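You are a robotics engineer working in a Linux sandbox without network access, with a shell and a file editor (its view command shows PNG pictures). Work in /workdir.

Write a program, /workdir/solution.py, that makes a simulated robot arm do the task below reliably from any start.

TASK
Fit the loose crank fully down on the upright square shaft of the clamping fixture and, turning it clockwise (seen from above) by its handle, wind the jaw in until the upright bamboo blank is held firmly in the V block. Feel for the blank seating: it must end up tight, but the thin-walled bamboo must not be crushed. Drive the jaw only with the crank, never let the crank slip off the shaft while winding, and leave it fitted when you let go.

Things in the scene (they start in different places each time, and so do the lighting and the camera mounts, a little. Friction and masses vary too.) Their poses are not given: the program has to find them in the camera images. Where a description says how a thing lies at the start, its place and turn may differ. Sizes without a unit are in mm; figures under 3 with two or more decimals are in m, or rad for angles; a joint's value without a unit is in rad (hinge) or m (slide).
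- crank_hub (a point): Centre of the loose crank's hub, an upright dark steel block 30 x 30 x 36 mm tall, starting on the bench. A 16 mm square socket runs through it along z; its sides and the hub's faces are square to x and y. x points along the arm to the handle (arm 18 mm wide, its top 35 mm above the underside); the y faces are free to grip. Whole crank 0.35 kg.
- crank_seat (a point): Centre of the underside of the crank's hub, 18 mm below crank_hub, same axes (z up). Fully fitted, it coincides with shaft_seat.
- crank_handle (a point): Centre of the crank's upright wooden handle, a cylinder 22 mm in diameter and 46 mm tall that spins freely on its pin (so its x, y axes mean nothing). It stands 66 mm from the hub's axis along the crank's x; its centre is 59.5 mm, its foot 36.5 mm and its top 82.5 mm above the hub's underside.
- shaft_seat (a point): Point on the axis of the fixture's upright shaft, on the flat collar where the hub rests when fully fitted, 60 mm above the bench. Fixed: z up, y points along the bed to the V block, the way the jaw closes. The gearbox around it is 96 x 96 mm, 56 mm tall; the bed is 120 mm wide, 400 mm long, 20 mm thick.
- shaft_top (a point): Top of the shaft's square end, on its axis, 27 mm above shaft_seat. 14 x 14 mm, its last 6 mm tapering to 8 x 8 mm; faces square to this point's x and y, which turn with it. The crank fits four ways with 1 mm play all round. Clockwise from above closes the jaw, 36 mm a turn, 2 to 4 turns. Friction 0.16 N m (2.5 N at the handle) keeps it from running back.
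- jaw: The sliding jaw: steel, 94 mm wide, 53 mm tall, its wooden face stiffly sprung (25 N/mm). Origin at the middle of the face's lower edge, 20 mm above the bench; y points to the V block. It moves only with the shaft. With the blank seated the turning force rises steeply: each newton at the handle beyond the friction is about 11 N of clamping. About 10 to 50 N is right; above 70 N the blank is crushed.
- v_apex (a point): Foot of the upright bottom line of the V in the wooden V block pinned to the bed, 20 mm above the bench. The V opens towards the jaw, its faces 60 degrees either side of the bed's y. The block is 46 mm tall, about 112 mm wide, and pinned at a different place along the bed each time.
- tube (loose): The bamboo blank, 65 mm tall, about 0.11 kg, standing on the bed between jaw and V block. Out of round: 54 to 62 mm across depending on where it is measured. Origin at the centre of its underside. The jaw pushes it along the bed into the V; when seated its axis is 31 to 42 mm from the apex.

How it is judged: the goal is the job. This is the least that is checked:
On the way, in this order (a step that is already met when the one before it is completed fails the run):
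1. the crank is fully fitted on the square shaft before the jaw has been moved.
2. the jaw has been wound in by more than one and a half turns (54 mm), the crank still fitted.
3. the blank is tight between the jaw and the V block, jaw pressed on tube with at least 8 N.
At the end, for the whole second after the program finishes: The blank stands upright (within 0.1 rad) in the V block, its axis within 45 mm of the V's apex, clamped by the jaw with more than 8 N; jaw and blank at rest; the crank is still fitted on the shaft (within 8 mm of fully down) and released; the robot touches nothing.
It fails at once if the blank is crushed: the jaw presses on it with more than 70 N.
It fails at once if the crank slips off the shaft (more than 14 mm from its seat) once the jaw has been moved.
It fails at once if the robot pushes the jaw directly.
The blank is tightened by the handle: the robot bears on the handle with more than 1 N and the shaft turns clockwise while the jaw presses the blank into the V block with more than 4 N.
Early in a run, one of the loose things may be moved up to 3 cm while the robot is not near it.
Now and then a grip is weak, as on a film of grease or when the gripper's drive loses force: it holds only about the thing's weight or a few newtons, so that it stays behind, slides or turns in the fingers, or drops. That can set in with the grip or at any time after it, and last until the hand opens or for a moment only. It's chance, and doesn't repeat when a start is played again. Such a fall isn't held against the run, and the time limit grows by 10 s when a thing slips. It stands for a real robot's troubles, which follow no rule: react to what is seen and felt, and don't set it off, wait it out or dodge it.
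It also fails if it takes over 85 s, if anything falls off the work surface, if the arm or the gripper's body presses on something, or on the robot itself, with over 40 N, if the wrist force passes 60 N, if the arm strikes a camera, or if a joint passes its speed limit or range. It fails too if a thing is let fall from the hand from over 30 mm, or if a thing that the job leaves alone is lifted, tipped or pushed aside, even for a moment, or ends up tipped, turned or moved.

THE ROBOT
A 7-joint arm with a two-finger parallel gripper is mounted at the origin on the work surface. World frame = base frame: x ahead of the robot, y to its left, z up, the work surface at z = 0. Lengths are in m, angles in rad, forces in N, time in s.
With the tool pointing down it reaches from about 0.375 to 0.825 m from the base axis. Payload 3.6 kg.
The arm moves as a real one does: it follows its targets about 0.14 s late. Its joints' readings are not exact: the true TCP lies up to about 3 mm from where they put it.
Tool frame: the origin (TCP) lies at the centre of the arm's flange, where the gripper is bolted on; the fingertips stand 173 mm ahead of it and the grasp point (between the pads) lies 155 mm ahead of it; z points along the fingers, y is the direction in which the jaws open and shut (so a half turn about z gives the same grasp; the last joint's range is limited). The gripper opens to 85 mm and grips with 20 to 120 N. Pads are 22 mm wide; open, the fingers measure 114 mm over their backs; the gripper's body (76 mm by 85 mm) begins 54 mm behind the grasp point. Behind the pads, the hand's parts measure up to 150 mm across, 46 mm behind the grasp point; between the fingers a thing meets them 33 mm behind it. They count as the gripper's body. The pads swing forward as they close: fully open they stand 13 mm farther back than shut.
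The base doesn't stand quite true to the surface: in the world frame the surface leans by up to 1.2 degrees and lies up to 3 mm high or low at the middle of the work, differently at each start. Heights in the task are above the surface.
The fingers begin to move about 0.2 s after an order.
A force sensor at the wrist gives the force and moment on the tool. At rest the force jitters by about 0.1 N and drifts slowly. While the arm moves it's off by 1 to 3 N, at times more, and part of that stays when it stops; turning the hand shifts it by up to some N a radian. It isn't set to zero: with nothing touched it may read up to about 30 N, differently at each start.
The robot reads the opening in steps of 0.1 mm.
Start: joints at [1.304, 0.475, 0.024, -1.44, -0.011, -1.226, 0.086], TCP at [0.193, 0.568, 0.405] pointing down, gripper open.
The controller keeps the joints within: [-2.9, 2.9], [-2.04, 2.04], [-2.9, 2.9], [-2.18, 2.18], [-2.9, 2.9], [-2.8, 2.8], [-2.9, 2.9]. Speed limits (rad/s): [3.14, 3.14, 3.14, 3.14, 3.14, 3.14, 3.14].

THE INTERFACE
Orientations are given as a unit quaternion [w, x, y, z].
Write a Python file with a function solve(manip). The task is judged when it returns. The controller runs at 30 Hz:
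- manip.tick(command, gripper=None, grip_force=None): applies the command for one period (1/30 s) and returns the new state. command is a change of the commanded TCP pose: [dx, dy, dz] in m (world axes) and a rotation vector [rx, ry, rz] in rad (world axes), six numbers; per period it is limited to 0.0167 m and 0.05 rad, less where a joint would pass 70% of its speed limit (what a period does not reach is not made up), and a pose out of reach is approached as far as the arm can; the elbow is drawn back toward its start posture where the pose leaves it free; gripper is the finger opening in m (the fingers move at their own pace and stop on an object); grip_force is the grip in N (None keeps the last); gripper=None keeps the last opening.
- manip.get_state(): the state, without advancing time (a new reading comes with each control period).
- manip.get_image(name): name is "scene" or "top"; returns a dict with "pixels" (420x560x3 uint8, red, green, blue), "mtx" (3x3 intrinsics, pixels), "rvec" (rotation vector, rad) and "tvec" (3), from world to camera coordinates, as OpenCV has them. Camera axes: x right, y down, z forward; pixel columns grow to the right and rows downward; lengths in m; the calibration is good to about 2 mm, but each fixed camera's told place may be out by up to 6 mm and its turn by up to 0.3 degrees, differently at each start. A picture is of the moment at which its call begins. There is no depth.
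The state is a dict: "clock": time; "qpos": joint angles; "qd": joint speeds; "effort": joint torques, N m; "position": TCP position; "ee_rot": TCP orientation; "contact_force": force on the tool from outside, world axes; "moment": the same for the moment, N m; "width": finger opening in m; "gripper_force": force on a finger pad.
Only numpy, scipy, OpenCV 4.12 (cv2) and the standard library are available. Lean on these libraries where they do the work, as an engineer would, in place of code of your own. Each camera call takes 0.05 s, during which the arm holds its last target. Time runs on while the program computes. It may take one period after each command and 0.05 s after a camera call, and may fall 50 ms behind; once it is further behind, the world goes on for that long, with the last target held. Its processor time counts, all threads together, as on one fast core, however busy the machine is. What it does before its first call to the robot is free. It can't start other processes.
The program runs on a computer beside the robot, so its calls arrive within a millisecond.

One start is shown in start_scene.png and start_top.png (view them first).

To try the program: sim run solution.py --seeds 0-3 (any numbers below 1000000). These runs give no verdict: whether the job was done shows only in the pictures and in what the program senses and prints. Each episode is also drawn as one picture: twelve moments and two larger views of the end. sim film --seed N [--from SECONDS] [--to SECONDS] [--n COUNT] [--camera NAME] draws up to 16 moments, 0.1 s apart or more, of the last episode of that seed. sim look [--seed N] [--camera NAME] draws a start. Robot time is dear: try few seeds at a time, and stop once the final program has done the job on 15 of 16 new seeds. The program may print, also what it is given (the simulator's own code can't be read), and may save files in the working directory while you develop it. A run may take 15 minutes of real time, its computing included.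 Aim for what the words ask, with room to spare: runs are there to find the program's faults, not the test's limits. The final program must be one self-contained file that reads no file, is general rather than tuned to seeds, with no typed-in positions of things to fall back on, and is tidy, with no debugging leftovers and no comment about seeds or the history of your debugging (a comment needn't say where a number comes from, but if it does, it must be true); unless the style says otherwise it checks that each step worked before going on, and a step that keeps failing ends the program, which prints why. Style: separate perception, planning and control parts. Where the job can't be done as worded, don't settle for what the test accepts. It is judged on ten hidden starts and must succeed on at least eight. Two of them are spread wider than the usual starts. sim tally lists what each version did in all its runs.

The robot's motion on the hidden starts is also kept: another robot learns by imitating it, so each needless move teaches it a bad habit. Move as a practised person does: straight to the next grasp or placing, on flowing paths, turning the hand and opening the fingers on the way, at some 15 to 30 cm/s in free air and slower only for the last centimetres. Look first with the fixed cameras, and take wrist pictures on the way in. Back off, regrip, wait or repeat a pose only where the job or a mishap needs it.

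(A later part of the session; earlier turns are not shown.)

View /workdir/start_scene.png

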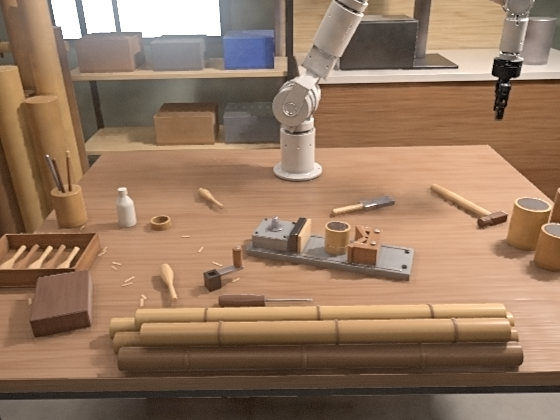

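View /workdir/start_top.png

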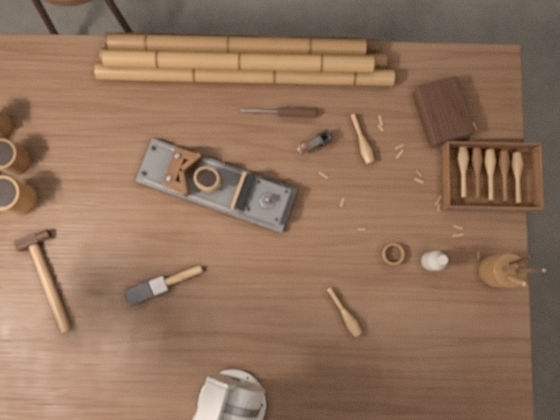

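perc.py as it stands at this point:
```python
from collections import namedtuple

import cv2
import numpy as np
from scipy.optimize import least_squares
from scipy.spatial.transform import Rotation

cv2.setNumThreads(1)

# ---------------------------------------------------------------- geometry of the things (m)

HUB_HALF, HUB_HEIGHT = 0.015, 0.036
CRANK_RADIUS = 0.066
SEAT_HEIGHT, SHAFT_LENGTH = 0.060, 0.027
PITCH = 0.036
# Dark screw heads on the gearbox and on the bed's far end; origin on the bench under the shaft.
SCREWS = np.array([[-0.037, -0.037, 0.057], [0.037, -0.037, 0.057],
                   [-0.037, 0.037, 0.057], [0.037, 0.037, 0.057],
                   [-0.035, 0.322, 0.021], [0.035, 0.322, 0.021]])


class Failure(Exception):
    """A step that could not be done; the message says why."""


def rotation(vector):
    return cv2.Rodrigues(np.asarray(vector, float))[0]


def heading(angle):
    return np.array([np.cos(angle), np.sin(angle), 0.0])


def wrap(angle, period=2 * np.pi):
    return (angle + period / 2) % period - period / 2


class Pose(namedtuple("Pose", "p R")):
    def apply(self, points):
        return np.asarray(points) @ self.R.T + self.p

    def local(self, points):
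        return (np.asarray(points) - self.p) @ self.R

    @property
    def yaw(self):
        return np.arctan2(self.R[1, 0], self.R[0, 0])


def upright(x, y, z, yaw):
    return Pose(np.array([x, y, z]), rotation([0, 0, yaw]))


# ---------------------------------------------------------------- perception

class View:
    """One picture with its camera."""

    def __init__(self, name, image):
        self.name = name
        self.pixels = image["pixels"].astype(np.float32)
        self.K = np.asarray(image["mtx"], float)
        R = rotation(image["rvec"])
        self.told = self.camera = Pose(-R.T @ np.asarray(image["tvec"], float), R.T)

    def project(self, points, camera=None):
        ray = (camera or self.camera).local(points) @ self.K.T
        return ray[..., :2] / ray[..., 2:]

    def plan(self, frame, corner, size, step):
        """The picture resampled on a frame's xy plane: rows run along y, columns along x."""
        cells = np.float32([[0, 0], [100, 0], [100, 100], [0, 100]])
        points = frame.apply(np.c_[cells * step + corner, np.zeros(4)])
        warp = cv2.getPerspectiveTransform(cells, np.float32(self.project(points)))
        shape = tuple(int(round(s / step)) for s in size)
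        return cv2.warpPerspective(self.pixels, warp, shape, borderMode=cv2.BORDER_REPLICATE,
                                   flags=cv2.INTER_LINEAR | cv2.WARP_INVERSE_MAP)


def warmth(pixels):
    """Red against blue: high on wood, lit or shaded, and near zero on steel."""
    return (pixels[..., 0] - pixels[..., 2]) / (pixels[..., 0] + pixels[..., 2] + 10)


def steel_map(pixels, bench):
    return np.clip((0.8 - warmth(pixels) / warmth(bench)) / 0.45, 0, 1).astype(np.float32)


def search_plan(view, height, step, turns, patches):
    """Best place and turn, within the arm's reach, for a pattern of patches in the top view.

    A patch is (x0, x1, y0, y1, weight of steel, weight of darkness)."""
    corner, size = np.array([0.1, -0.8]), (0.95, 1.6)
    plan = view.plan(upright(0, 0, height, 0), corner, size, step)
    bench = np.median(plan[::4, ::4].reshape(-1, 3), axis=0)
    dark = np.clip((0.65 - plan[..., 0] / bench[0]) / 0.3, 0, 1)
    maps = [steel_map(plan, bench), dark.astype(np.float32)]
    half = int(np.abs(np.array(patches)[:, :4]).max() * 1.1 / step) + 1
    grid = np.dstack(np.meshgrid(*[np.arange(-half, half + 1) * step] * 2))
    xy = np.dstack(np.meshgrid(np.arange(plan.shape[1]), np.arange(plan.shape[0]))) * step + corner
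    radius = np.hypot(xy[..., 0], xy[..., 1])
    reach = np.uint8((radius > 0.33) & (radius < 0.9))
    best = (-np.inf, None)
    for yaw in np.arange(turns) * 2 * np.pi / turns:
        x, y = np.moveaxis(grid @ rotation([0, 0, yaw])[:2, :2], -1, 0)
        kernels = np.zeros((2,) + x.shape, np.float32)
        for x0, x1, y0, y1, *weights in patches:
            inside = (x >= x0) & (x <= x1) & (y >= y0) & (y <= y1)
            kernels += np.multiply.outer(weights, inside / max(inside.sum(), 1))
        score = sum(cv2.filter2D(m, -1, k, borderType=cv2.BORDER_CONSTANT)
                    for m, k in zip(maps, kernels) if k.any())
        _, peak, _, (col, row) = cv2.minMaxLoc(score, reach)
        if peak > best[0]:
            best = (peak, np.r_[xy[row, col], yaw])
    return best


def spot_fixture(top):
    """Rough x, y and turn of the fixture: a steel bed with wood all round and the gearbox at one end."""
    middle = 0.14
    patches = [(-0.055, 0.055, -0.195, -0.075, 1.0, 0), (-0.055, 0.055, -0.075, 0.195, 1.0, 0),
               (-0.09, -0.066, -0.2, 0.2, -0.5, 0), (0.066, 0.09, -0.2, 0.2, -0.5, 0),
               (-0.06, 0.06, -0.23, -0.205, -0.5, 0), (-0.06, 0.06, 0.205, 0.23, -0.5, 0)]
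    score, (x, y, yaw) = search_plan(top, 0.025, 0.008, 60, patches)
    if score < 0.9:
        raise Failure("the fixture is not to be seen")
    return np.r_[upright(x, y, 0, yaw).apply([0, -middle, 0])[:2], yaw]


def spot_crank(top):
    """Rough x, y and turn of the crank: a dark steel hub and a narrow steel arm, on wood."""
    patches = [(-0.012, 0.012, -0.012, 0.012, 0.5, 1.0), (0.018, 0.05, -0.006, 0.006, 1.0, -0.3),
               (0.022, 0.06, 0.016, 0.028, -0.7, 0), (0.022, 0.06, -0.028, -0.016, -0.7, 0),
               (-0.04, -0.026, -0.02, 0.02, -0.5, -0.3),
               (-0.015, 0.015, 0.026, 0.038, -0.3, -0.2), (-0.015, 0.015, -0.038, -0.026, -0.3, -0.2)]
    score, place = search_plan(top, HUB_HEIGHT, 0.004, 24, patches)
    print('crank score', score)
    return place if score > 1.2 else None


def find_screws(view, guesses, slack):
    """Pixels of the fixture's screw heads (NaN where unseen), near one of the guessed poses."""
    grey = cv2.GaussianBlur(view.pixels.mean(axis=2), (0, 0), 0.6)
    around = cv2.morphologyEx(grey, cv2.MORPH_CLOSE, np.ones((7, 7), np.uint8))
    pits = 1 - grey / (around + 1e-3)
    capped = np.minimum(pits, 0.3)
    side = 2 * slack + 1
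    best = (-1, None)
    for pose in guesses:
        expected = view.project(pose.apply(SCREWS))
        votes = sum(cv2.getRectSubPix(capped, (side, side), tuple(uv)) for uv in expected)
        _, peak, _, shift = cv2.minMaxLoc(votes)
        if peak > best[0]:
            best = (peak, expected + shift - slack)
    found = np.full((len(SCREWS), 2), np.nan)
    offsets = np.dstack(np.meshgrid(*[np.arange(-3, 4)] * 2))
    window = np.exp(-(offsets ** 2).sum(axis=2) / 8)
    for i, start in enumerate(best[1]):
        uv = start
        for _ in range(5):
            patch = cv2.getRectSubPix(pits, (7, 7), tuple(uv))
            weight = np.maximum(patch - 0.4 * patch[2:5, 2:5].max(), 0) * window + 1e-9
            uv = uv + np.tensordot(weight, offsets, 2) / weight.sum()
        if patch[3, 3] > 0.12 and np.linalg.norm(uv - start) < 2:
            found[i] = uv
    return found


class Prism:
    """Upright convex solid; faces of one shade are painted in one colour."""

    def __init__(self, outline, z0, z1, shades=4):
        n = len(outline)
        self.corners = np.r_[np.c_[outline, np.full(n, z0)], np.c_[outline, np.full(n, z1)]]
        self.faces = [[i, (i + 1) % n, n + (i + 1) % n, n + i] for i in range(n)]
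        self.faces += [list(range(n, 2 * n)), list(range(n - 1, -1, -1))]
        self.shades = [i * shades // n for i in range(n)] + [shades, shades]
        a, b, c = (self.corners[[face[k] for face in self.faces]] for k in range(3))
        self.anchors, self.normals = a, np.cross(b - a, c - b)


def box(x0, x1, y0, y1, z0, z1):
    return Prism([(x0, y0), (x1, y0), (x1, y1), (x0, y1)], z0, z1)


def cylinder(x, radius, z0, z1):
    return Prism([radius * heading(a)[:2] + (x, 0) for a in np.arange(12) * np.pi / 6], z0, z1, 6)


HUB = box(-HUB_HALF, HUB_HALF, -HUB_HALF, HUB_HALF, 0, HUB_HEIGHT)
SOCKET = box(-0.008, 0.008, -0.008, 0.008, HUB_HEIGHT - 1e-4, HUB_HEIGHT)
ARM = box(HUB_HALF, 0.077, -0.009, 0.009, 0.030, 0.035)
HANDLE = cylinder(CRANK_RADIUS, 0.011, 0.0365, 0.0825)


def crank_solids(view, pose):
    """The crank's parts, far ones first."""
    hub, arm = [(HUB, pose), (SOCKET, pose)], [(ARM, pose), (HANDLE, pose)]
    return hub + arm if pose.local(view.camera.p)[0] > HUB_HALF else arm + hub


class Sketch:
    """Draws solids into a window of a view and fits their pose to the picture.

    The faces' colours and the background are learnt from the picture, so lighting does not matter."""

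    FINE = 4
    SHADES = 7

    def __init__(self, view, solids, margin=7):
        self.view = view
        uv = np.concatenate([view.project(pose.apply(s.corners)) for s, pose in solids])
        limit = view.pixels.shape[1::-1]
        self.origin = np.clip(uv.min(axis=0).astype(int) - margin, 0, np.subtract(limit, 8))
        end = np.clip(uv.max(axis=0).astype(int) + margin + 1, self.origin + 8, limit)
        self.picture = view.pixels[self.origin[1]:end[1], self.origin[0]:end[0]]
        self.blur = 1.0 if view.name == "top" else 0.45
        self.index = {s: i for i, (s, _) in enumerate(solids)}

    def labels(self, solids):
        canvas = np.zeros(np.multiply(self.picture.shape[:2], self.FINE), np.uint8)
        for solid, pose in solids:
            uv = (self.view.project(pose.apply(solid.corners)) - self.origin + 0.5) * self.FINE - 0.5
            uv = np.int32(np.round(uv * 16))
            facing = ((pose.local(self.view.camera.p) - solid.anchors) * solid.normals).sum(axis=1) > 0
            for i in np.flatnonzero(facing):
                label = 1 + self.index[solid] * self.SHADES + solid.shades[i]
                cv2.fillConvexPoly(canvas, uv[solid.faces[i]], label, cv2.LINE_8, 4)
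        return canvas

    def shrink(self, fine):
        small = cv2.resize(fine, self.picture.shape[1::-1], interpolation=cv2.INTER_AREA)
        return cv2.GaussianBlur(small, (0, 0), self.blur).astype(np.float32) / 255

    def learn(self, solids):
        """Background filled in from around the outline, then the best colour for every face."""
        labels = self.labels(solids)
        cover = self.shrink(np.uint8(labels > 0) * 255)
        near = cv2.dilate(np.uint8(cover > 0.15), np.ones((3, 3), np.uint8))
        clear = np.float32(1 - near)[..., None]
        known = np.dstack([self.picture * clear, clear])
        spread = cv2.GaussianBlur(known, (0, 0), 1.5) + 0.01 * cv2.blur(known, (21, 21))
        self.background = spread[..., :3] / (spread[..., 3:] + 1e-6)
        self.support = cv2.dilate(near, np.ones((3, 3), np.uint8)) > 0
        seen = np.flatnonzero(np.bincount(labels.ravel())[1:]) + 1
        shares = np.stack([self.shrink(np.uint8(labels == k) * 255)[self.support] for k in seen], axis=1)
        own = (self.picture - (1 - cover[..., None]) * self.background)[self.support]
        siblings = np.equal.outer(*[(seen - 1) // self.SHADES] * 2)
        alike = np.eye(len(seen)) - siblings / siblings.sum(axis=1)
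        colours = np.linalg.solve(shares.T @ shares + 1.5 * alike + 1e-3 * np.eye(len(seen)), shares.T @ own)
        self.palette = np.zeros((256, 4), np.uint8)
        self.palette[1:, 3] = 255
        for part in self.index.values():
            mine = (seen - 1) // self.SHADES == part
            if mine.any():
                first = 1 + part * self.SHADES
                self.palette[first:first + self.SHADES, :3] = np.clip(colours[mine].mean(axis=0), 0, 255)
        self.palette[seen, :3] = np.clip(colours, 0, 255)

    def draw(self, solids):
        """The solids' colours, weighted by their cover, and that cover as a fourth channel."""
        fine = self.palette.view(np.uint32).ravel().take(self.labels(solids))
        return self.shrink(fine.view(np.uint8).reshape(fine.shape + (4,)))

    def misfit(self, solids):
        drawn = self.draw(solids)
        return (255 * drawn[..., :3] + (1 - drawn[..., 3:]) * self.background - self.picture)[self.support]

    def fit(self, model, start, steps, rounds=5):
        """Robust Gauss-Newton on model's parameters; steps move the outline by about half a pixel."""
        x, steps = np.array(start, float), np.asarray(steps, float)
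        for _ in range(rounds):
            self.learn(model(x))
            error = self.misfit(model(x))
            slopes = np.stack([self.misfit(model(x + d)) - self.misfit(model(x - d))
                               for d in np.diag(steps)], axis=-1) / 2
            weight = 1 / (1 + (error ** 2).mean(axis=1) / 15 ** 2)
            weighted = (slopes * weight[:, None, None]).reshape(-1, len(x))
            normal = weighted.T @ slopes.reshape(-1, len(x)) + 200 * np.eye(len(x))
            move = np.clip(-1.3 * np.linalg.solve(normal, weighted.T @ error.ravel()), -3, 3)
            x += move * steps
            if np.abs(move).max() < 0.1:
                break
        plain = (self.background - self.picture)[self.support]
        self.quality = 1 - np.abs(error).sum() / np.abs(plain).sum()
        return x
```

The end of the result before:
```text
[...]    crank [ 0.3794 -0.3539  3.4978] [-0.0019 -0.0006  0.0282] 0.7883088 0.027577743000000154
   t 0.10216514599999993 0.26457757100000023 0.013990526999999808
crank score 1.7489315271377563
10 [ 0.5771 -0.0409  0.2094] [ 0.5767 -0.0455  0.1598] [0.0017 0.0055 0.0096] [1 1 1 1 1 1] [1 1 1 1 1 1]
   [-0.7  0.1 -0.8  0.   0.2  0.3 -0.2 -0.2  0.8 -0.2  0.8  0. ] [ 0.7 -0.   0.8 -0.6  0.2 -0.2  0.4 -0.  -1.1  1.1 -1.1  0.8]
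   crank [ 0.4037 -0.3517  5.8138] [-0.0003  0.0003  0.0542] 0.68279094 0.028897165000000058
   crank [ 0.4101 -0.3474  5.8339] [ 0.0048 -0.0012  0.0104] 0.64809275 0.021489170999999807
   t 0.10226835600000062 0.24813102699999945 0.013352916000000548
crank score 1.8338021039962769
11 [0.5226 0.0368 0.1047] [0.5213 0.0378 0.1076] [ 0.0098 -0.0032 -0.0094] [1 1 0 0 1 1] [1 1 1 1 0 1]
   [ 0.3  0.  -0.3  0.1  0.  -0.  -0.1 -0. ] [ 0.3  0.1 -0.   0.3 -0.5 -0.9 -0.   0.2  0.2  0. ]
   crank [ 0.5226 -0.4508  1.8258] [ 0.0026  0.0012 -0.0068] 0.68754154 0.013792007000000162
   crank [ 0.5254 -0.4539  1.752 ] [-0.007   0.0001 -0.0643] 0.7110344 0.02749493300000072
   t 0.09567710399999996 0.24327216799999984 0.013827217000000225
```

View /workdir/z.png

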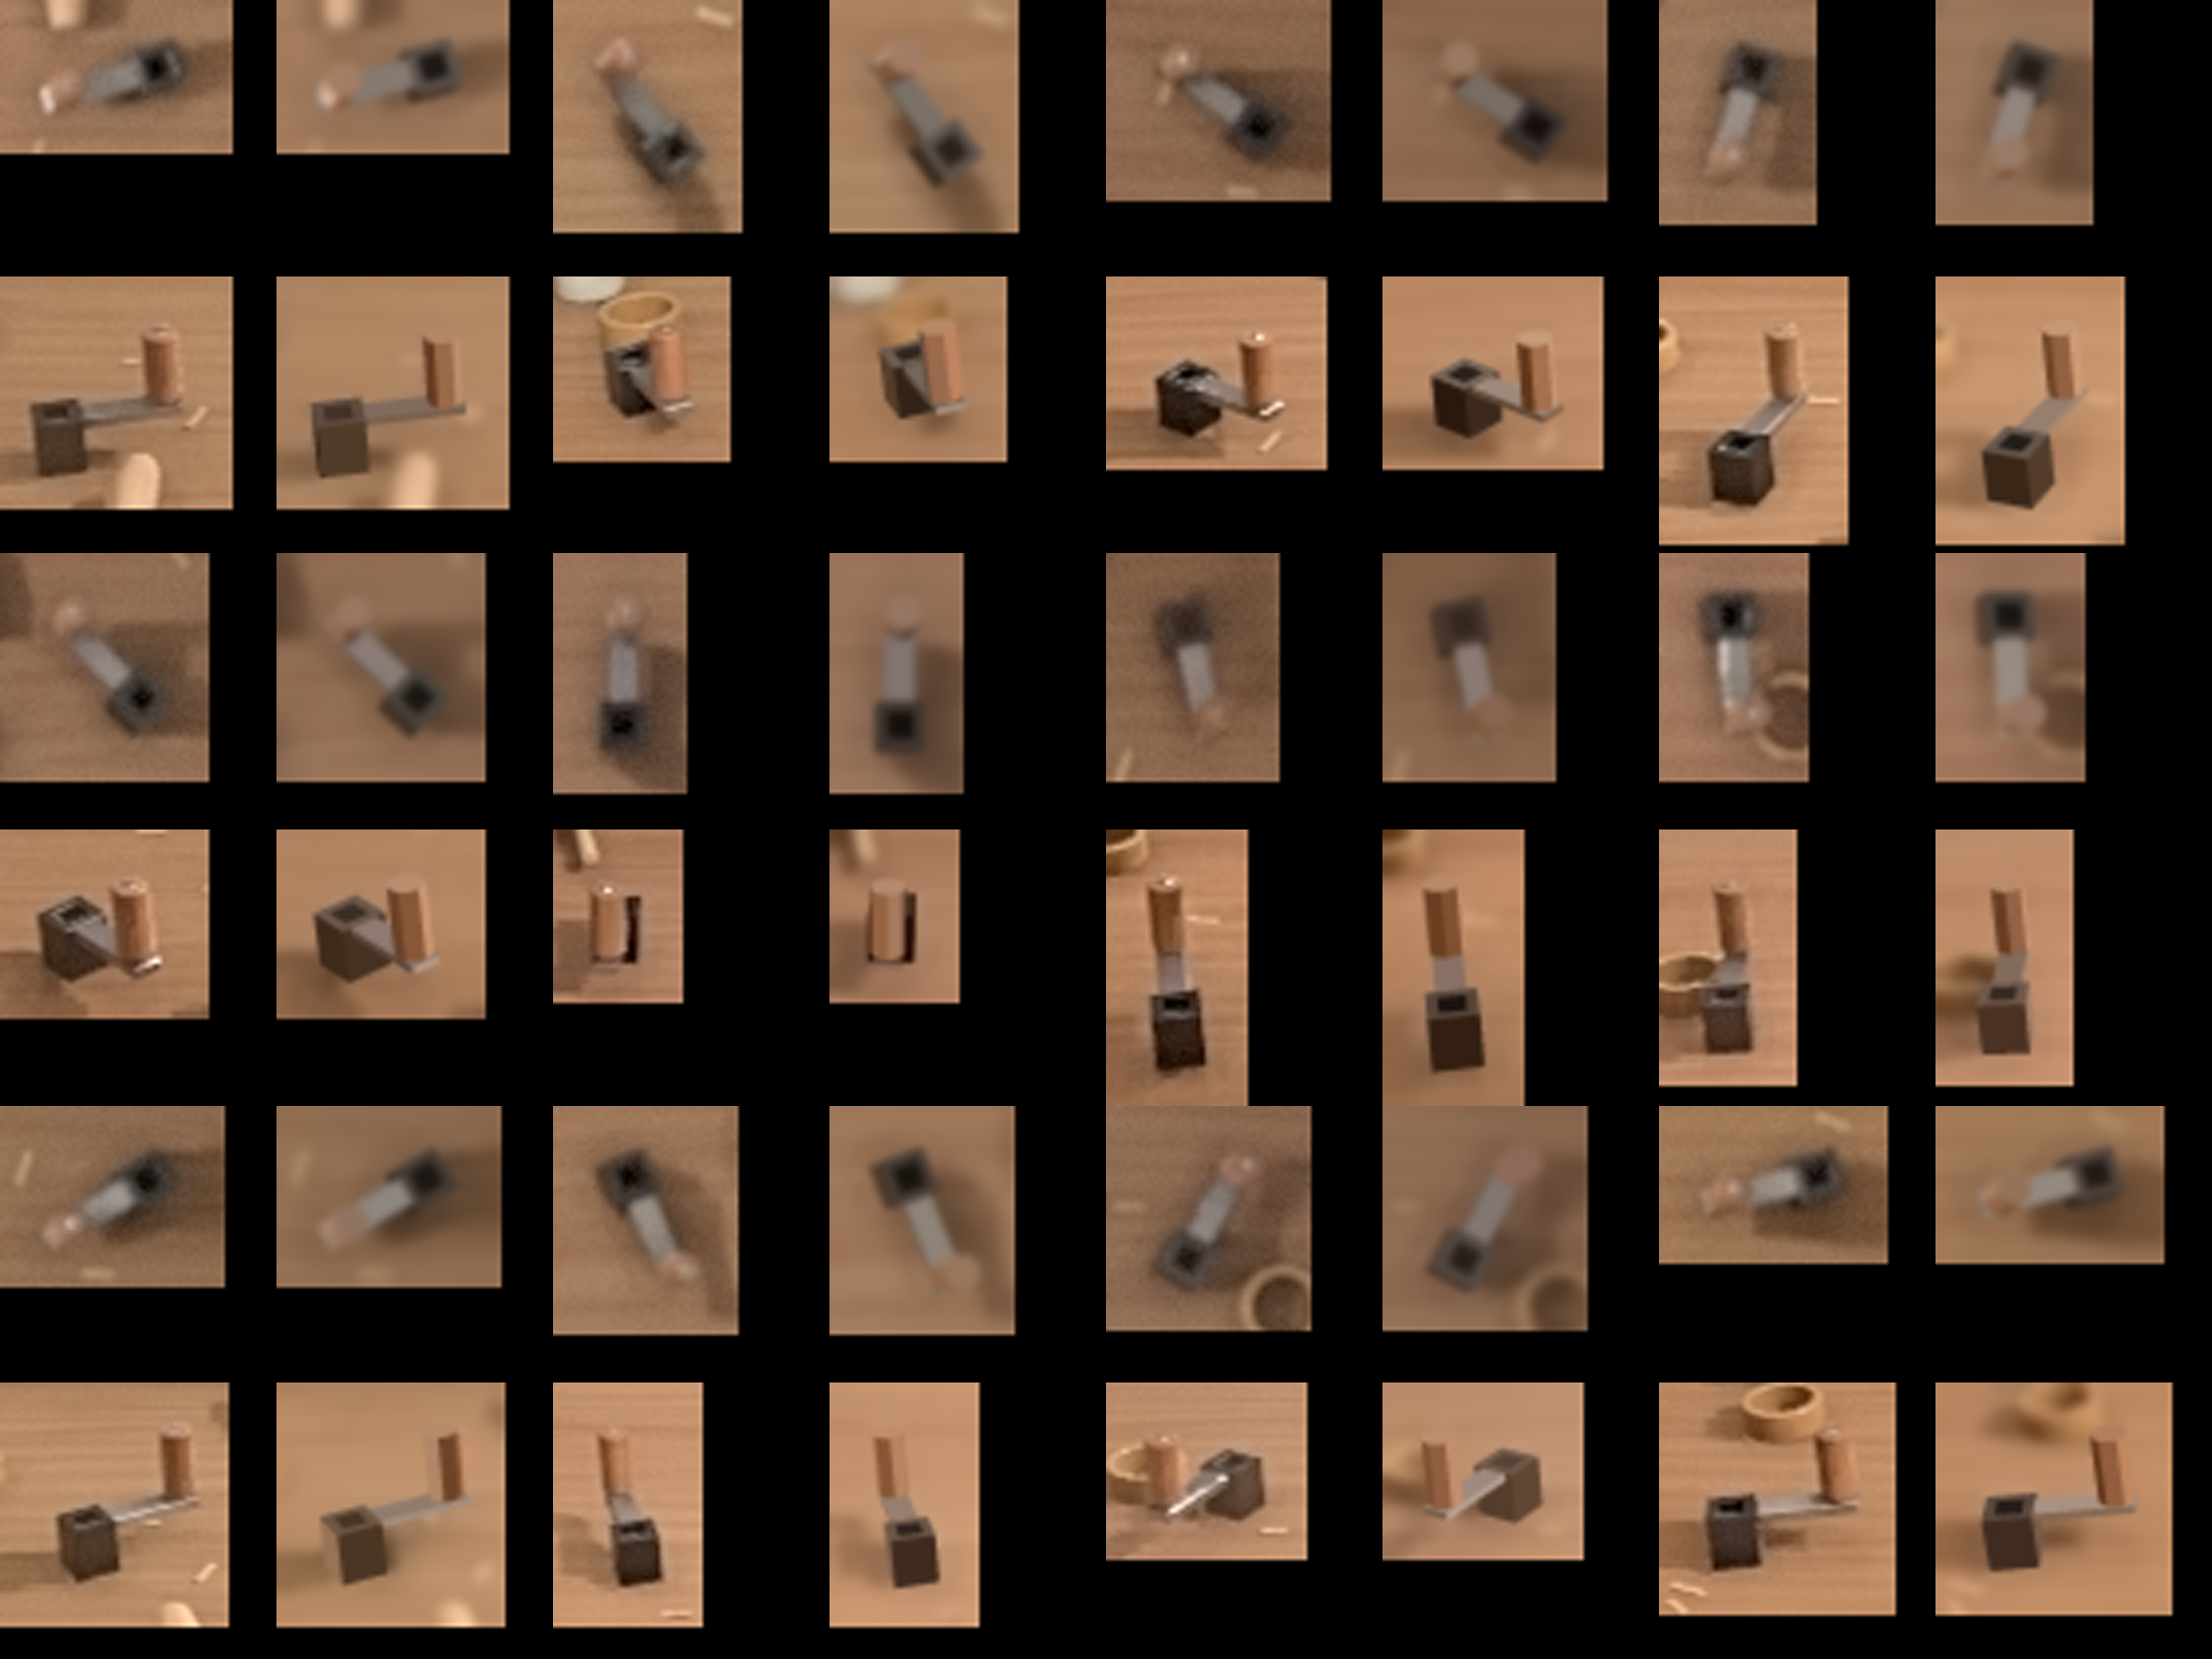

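```bash
cd /workdir; cat > t5.py <<'E'
import pickle,numpy as np,cv2
from scipy.ndimage import gaussian_filter1d as g1
from perc import *
for s in range(12):
    d=pickle.load(open(f'data/s{s}.pkl','rb'))
    a=np.mean([i['pixels'] for i in d['top']],0); w=a[...,0]-a[...,2]
    # right bench edge
    rows=np.r_[75:135,215:240,305:415];pts=[]
    for r in rows:
        g=-g1(w[r,490:],1,order=1);k=np.argmax(g[1:-1])+1
        pts.append(490+k+0.5*(g[k-1]-g[k+1])/(g[k-1]-2*g[k]+g[k+1]))
    f=least_squares(lambda p:np.polyval(p,(rows-210)/200)-pts,[0,0,np.median(pts)],loss='soft_l1',f_scale=.3)
    cols=np.r_[3:25,140:500];q=[]
    a=np.mean([i['pixels'] for i in d['scene']],0); w=a[...,0]
    cols=np.r_[5:555]
    for r in cols:
        g=-g1(w[372:,r],1,order=1);k=np.argmax(g[1:-1])+1
        q.append(372+k+0.5*(g[k-1]-g[k+1])/(g[k-1]-2*g[k]+g[k+1]))
    f2=least_squares(lambda p:np.polyval(p,(cols-280)/280)-q,[0,0,np.median(q)],loss='cauchy',f_scale=.5)
    print(s,f.x.round(2),np.median(abs(f.fun)).round(2),f2.x.round(2),np.median(abs(f2.fun)).round(2))
T=[]
for s in range(6):
    d=pickle.load(open(f'data/s{s}.pkl','rb'));c=[]
    for n in('top','scene'):
        v=View(n,d[n][0]);u,w=v.project(np.zeros(3)).astype(int)
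        p=cv2.copyMakeBorder(v.pixels,0,60,0,0,0)
        im=cv2.resize(p[w-45:w+25,u-45:u+45],None,fx=4,fy=4,interpolation=cv2.INTER_CUBIC)
        for k in range(36):
            x=(v.project(0.07*heading(k*np.pi/18)+[0,0,.01])-[u-45,w-45]+.5)*4-.5
            cv2.circle(im,tuple(int(t) for t in x),1,(255,0,0))
        c.append(im)
    T.append(np.vstack(c))
cv2.imwrite('z.png',np.vstack([np.hstack(T[:3]),np.hstack(T[3:])])[...,::-1].clip(0,255).astype(np.uint8))
E
python3 t5.py
```

View /workdir/z.png

```text
0 [-1.9000e-01  1.4100e+01  5.2115e+02] 0.07 [ -0.41   3.64 382.09] 0.15
1 [4.2000e-01 1.8160e+01 5.1925e+02] 0.07 [ 1.7000e-01 -1.8600e+00  3.8322e+02] 0.05
2 [-2.0000e-02  1.0030e+01  5.1491e+02] 0.06 [ -0.    -2.01 376.09] 0.08
3 [-8.0000e-02  7.0100e+00  5.3079e+02] 0.06 [ -0.47   0.45 376.5 ] 0.07
4 [-1.4000e-01  1.1080e+01  5.2558e+02] 0.06 [-1.7000e-01 -1.2500e+00  3.8512e+02] 0.17
5 [-2.3000e-01  1.5350e+01  5.1859e+02] 0.07 [2.0000e-02 7.1700e+00 3.8514e+02] 0.08
6 [-7.0000e-02  1.0010e+01  5.1997e+02] 0.07 [ 2.5000e-01 -5.5000e-01  3.8585e+02] 0.11
7 [-8.0000e-02  9.2100e+00  5.3187e+02] 0.06 [ -0.48  -5.78 382.78] 0.19
8 [-8.0000e-02  6.5300e+00  5.1499e+02] 0.06 [3.0000e-02 1.4000e-01 3.8527e+02] 10.74
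9 [-1.2000e-01  1.8820e+01  5.1906e+02] 0.06 [-3.1000e-01  2.4100e+00  3.8582e+02] 0.13
10 [-7.0000e-02  4.5000e+00  5.1472e+02] 0.08 [9.0000e-02 2.2000e+00 3.7642e+02] 0.16
11 [-2.3000e-01  1.5610e+01  5.2656e+02] 0.06 [  5.68  -1.7  376.08] 0.93
```

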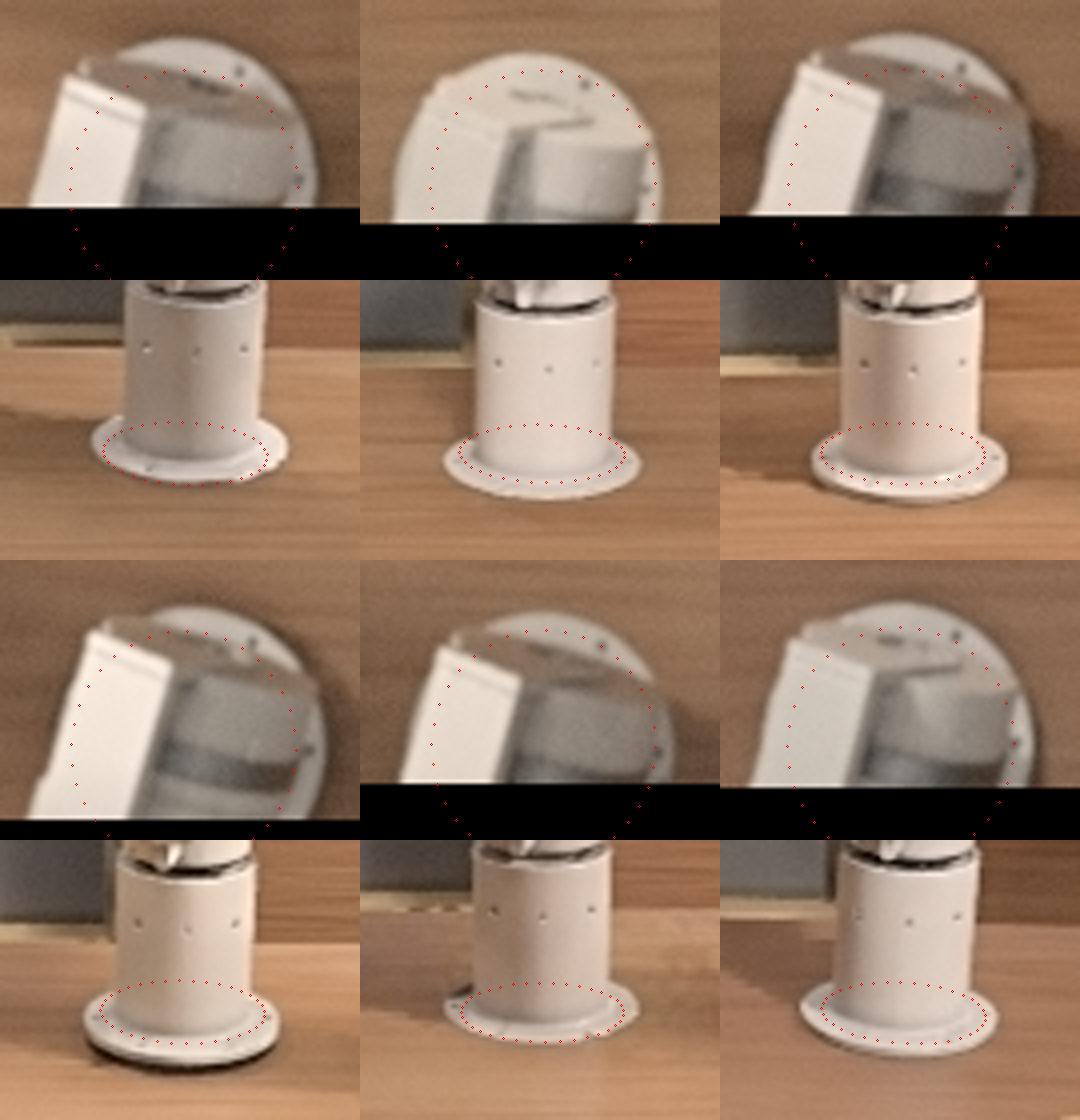

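```bash
cd /workdir; python3 - <<'E'
s=open('perc.py').read()
s=s.replace("    print('crank score', score)\n","")
s=s.replace('1.0 if view.name == "top" else 0.45','0.85 if view.name == "top" else 0.3')
s=s.replace('''        colours = np.linalg.solve(shares.T @ shares + 1.5 * alike + 1e-3 * np.eye(len(seen)), shares.T @ own)
''','''        self.shares = shares
        self.unmix = np.linalg.solve(shares.T @ shares + 3 * alike + 1e-3 * np.eye(len(seen)), shares.T)
        colours = self.unmix @ own
''')
s=s.replace('''            weight = 1 / (1''','''            slopes -= np.tensordot(self.shares, np.tensordot(self.unmix, slopes, 1), 1)
            weight = 1 / (1''').replace("/ 15 ** 2","/ 20 ** 2")
s=s.replace('''    def __init__(self, outline, z0, z1, shades=4):
        n = len(outline)
''','''    def __init__(self, outline, z0, z1, tint, shades):
        n = len(outline)
        self.tint = np.array(tint)
''').replace("def box(x0, x1, y0, y1, z0, z1):","def box(x0, x1, y0, y1, z0, z1, tint):").replace("(x0, y1)], z0, z1)","(x0, y1)], z0, z1, tint, 4)")
s=s.replace("def cylinder(x, radius, z0, z1):","def cylinder(x, radius, z0, z1, tint):").replace("z0, z1, 6)","z0, z1, tint, 6)")
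s=s.replace("0, HUB_HEIGHT)\nSOCKET","0, HUB_HEIGHT, (0.33, 0.38, 0.45))\nSOCKET").replace("1e-4, HUB_HEIGHT)","1e-4, HUB_HEIGHT, (0.15, 0.2, 0.25))").replace("0.030, 0.035)","0.030, 0.035, (0.75, 0.9, 1.15))").replace("0.0365, 0.0825)","0.0365, 0.0825, (0.9, 0.8, 0.72))")
s=s.replace('''    def fit(self, model''','''    def seek(self, solids, slack):
        """Mismatch and pixel shift at which the solids, in their usual tints, best match the picture."""
        bench = np.median(self.picture[::2, ::2].reshape(-1, 3), axis=0)
        self.palette = np.zeros((256, 4), np.uint8)
        for solid, part in self.index.items():
            first = 1 + part * self.SHADES
            self.palette[first:first + self.SHADES] = np.r_[np.clip(solid.tint * bench, 0, 255), 255]
        drawn = self.draw(solids)
        pattern = np.float32(255 * drawn[..., :3] + (1 - drawn[..., 3:]) * bench)
        mask = cv2.dilate(np.float32(drawn[..., 3] > 0.2), np.ones((5, 5), np.uint8))
        size = np.add(pattern.shape[1::-1], 2 * slack)
        centre = self.origin - slack + (size - 1) / 2
        area = cv2.getRectSubPix(self.view.pixels, tuple(map(int, size)), tuple(centre))
        cost = cv2.matchTemplate(area, pattern, cv2.TM_SQDIFF, mask=mask)
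        least, _, shift, _ = cv2.minMaxLoc(cost)
        return least / (mask * ((pattern - bench) ** 2).sum(axis=2)).sum(), np.subtract(shift, slack)

    def fit(self, model''')
s+='''

CRANK_MARKS = np.array([[0, 0, HUB_HEIGHT / 2], [CRANK_RADIUS, 0, 0.045]])


class Survey:
    """Least-squares estimate of the cameras' errors, the bench's lean and the things' places."""

    def __init__(self):
        self.mean, self.spread, self.value, self.sightings = {}, {}, {}, []
        for name in ("top", "scene"):
            self.unknown(name, np.zeros(6), [0.003] * 3 + [0.0025] * 3)
        self.unknown("bench", np.zeros(3), [0.003, 0.011, 0.011])

    def unknown(self, name, mean, spread):
        self.mean[name] = self.value[name] = np.array(mean, float)
        self.spread[name] = np.broadcast_to(spread, len(mean))

    def camera(self, view, value=None):
        error = (value or self.value)[view.name]
        return Pose(view.told.p + error[:3], rotation(error[3:]) @ view.told.R)

    def on_bench(self, place, value=None):
        """Pose of a thing standing on the bench at place = (x, y, turn)."""
        height, slope_x, slope_y = (value or self.value)["bench"]
        x, y, yaw = place
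        return Pose(np.array([x, y, height + slope_x * (x - 0.55) + slope_y * (y + 0.1)]),
                    rotation([slope_y, -slope_x, 0]) @ rotation([0, 0, yaw]))

    def standing(self, name, value=None):
        return self.on_bench((value or self.value)[name], value)

    def sight(self, view, points, pixels, spread):
        """Notes that points(value) were seen at these pixels."""
        self.sightings.append((view, points, pixels, spread))

    def solve(self):
        names = list(self.mean)
        cuts = np.cumsum([len(self.mean[n]) for n in names])[:-1]
        mean, spread, start = (np.concatenate([d[n] for n in names])
                               for d in (self.mean, self.spread, self.value))

        def unpack(x):
            return dict(zip(names, np.split(mean + x * spread, cuts)))

        def residuals(x):
            value = unpack(x)
            errors = np.nan_to_num(np.concatenate(
                [(view.project(points(value), self.camera(view, value)) - pixels).ravel() / sigma
                 for view, points, pixels, sigma in self.sightings]))
            return np.r_[errors / (1 + (errors / 2) ** 2) ** 0.25, x]

        self.res = least_squares(residuals, (start - mean) / spread, method="lm", ftol=1e-2, x_scale="jac")
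        self.value = unpack(self.res.x)


def fit_crank(view, survey, place, slack, turns=(0,)):
    """Place of the crank standing on the bench, near the given one, and how well it explains the view."""
    def model(x):
        return crank_solids(view, survey.on_bench(x))

    place = np.array(place, float)
    if slack:
        tries = [place + (0, 0, turn) for turn in turns]
        found = [Sketch(view, model(x), 3).seek(model(x), slack) for x in tries]
        place, (_, shift) = min(zip(tries, found), key=lambda pair: pair[1][0])
        pose = survey.on_bench(place)
        uv = view.project(pose.apply(CRANK_MARKS[0]) + 0.01 * np.eye(3)[:, ::-1][::-1] * [[1], [1], [0]])
        place[:2] += 0.01 * np.linalg.solve((uv[:2] - uv[2]).T, shift)
    sketch = Sketch(view, model(place))
    place = sketch.fit(model, place, [0.0012 if view.name == "top" else 0.002, 0.0011, 0.025], 8)
    return place, sketch.quality


def survey_scene(top, scene):
    survey = Survey()
    x, y, yaw = spot_fixture(top)
    survey.unknown("fixture", [x, y, yaw], [0.1, 0.1, 1])
    for view, turns, slack in ((top, np.arange(-0.08, 0.081, 0.008), 8), (scene, np.arange(-0.05, 0.051, 0.01), 12)):
        guesses = [survey.on_bench(survey.value["fixture"] + (0, 0, turn)) for turn in turns]
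        screws = find_screws(view, guesses, slack)
        survey.sight(view, lambda value: survey.standing("fixture", value).apply(SCREWS), screws, 0.25)
        survey.solve()
    survey.unknown("crank", spot_crank(top), [0.1, 0.1, 1])
    for view, slack in ((top, 0), (scene, 8)):
        view.camera = survey.camera(view)
        place, quality = fit_crank(view, survey, survey.value["crank"], slack)
        survey.value["crank"] = place
        survey.sight(view, lambda value: survey.standing("crank", value).apply(CRANK_MARKS),
                     view.project(survey.on_bench(place).apply(CRANK_MARKS)), 0.3)
    survey.solve()
    return survey
'''
s=s.replace("0.01 * np.eye(3)[:, ::-1][::-1] * [[1], [1], [0]]","np.diag([0.01, 0.01, 0])").replace("0.322","0.325")
open('perc.py','w').write(s)
E
cat > t6.py <<'E'
import pickle,time,perc
from perc import *
np.set_printoptions(precision=2,suppress=True,linewidth=200)
S=[]
for s in range(12):
    d=pickle.load(open(f'data/s{s}.pkl','rb'))
    top,sc=View('top',d['top'][0]),View('scene',d['scene'][0])
    t=time.process_time();v=survey_scene(top,sc);S.append(v)
    print(s,round(time.process_time()-t,2),v.res.cost.round(1),v.value['bench']*1e3,v.value['fixture']*1e3,v.value['crank']*1e3,v.res.x[:12]);print('    ',v.res.fun[:32].round(1))
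def cost(g):
    perc.SCREWS[:4,:2]=np.sign(perc.SCREWS[:4,:2])*g[0]/1e3;perc.SCREWS[4:,0]=[-g[1]/1e3,g[1]/1e3];perc.SCREWS[4:,1]=g[2]/1e3;perc.SCREWS[4:,2]=g[3]/1e3;perc.SCREWS[:4,2]=g[4]/1e3
    o=[]
    for v in S: v.solve();v.solve();o.append(v.res.fun)
    return np.concatenate(o)
r=least_squares(cost,[37,35,325,21,57],diff_step=[.01,.01,.002,.03,.01],max_nfev=8);print(r.x,r.cost,np.sqrt(np.diag(np.linalg.inv(r.jac.T@r.jac))))
E
export OMP_NUM_THREADS=1 OPENBLAS_NUM_THREADS=1; python3 t6.py
```

```text
0 0.48 12.1 [ 2.09 -3.63 14.28] [ 483.75  -51.99 5935.15] [ 562.46 -342.71 1827.19] [-0.77 -0.1   0.63  0.21  0.68  0.62  0.77  0.11 -1.32 -0.54 -1.57 -0.72]
     [-0.3 -0.9 -0.7  0.1  0.7  0.8  1.6  0.8 -1.4 -0.5  0.1  0.3  0.7  0.7  0.2  0.9 -1.1 -1.1 -0.7  0.2  0.4 -0.   0.1  0.4 -0.  -0.1  0.3 -0.5  0.4 -0.3 -0.1 -0.7]
1 0.47 11.8 [ -2.02 -14.41   2.56] [579.03   9.03  38.2 ] [ 474.83 -422.56  541.63] [ 0.7  -0.75  0.2  -0.94 -0.99 -0.08 -0.7   0.75  0.48  0.36  0.59 -0.74]
     [ 0.   0.  -0.8  0.   1.4  1.2 -0.3 -0.4  0.2 -0.9 -0.2  0.1 -0.8  0.1  0.6  0.1  0.2  0.4 -0.1 -0.6 -0.5  0.4  0.5 -0.4  1.7 -1.1 -0.8  0.7  1.5 -0.4 -1.   0.2]
2 0.45 11.5 [-1.03  7.67 18.56] [627.2  -87.57  71.45] [ 480.28 -322.15  985.  ] [-0.91  0.13 -0.4   0.41  1.18  0.24  0.91 -0.14  0.74 -0.72  0.33 -0.08]
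     [-0.2  0.2 -0.7  0.2  0.9  0.3  1.7 -0.5 -0.4 -0.2 -0.2  0.6  0.8  1.1  0.6  0.  -1.5 -0.8 -0.6  0.1  0.2  0.7  0.6 -0.2 -0.7  0.2  0.  -0.6 -0.8 -0.   0.1 -1.2]
3 0.42 9.3 [-1.6  15.29  5.48] [ 557.09 -146.42  167.49] [ 555.94 -353.13 2824.96] [-0.17  0.25  0.1   0.47  0.29  0.32  0.16 -0.25  0.44 -0.43  0.5  -0.04]
     [-0.5  0.7 -1.2  0.3  1.7 -1.1  1.4 -0.5 -0.4 -0.3 -0.3  0.9  0.4 -0.2  0.7  0.4 -1.3 -1.4 -0.6  0.3  0.3  0.   0.2  0.4  0.1  0.  -0.1 -0.   0.1  0.  -0.1 -0. ]
4 0.43 11.6 [ -0.69 -12.16   0.68] [ 552.26 -122.57 6109.7 ] [ 599.09 -336.91  805.71] [-0.15 -0.09  1.39  0.35 -0.27  0.5   0.15  0.09 -1.16 -0.39 -1.22 -0.6 ]
     [-0.1 -0.6  0.   0.   0.3  1.2  1.8  0.3 -0.4 -0.3 -1.8  0.1  0.9  0.8  0.2  1.  -0.  -0.6 -1.5 -0.2  0.2 -0.  -0.2  0.3 -0.4  0.1  0.6 -0.8 -0.5 -0.3  0.7 -0.7]
5 0.44 7.6 [-2.02 -3.28 17.55] [471.93  18.46 -22.5 ] [ 434.16 -185.18   -7.92] [-0.06 -0.26  1.03 -0.18 -0.21  0.46  0.06  0.25 -0.35 -0.36 -0.35 -0.74]
     [ 0.4  0.  -0.3  0.7  0.   0.  -0.7 -0.2  0.5  0.6 -0.9 -0.7 -0.1  0.5 -0.2  0.1 -1.6 -0.9 -0.   0.4  0.   0.5  0.5  0.   1.  -0.3  0.3 -0.1  0.9 -0.3  0.3 -0.4]
6 0.43 6.4 [ 0.41 -6.16  6.73] [ 523.41 -114.4   165.81] [ 603.8  -309.28 3352.95] [ 0.32  0.21  0.05  0.01 -0.46  0.45 -0.33 -0.21 -0.19 -0.01 -0.05 -0.23]
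     [-0.4 -0.3 -0.1 -0.3 -0.6  1.4  0.6  0.1 -0.3  0.   0.6 -0.1  1.5  0.4 -0.4  0.9 -1.2  0.5 -0.3 -0.1  0.7  0.1 -0.3 -0.7 -0.2 -0.2  0.5 -0.5 -0.2 -0.6  0.5 -0.6]
7 0.43 5.6 [ 0.98  8.27 13.97] [ 561.29  -86.7  5805.71] [ 457.27 -367.26 3196.93] [-0.26  0.43  0.09  0.33  0.47  0.5   0.26 -0.43 -0.42 -0.34 -0.52 -0.02]
     [ 0.4  0.3  0.2  0.3 -0.8 -1.6  0.   0.  -0.3  0.2  0.2  0.4  0.3 -0.3  0.3  0.6  0.   0.  -1.2 -0.6 -0.1  0.7  0.3 -0.2  0.2  0.   0.1 -0.   0.2  0.1  0.1  0. ]
8 0.44 18.7 [-3.06 -4.66 -5.13] [458.26 124.19 628.06] [ 497.28 -346.38 2113.99] [-0.36  0.24 -0.23  0.64  0.7   0.94  0.37 -0.24  1.26 -0.38  0.64 -0.68]
     [ 0.4  0.2 -3.3  2.1  1.9 -2.5  0.5 -1.3 -0.2 -0.1 -0.2  1.4  0.   0.  -0.2 -0.5  0.   0.   0.   0.   0.8  0.6  0.   0.  -0.1  0.2 -0.5 -0.2  0.2  0.1 -0.8 -0.3]
9 0.43 9.1 [-2.75 -0.67 -3.98] [ 432.56 -137.5  6201.82] [ 383.21 -352.98 3489.63] [-0.85 -0.02  1.    0.33  0.94  0.44  0.86  0.02 -0.08 -0.28 -0.64 -0.45]
     [-0.4 -0.6 -0.6  0.7  1.   1.   1.7 -0.8 -0.8 -0.3 -0.5  0.5 -0.5 -0.1  0.5  0.1 -1.1  0.1 -0.4 -0.3  0.9  0.8  0.2 -0.3 -0.2  0.1  0.6 -0.2 -0.3 -0.   0.7 -0.1]
10 0.45 12.1 [-1.38 -5.23  8.56] [579.55 -41.59 164.6 ] [ 407.19 -348.43 5796.84] [ 0.3   0.53  0.76  0.52 -0.45  1.18 -0.3  -0.54 -0.3  -0.32 -0.26 -0.61]
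     [-1.3 -0.  -1.6  0.   1.9  0.5  0.6 -0.8 -0.1 -0.3 -0.3  0.8  0.3  0.7  0.1 -0.7 -1.4 -0.7 -1.   0.5  0.6  0.6  0.2 -0.3  0.  -0.5  1.1  0.3 -0.2 -0.2  1.4  0.1]
11 0.43 9.9 [-1.97  8.49 -6.64] [524.5   36.33 106.65] [ 524.69 -452.48 1808.15] [ 0.18 -0.31  0.72 -0.   -0.36 -0.01 -0.18  0.32 -0.06 -0.07  0.2  -0.35]
     [ 1.6 -0.  -0.5  0.5  0.   0.   0.   0.  -0.1 -0.4 -0.6  0.1  0.7  0.7  0.6  0.4 -2.3 -2.2 -0.3  0.2  0.   0.   0.1  0.1  0.1  0.2  0.  -0.5  0.1  0.5  0.  -1. ]
[ 37.19  35.15 323.84  25.83  59.28] 101.09438490472513 [0.07 0.12 0.28 1.11 0.53]
```

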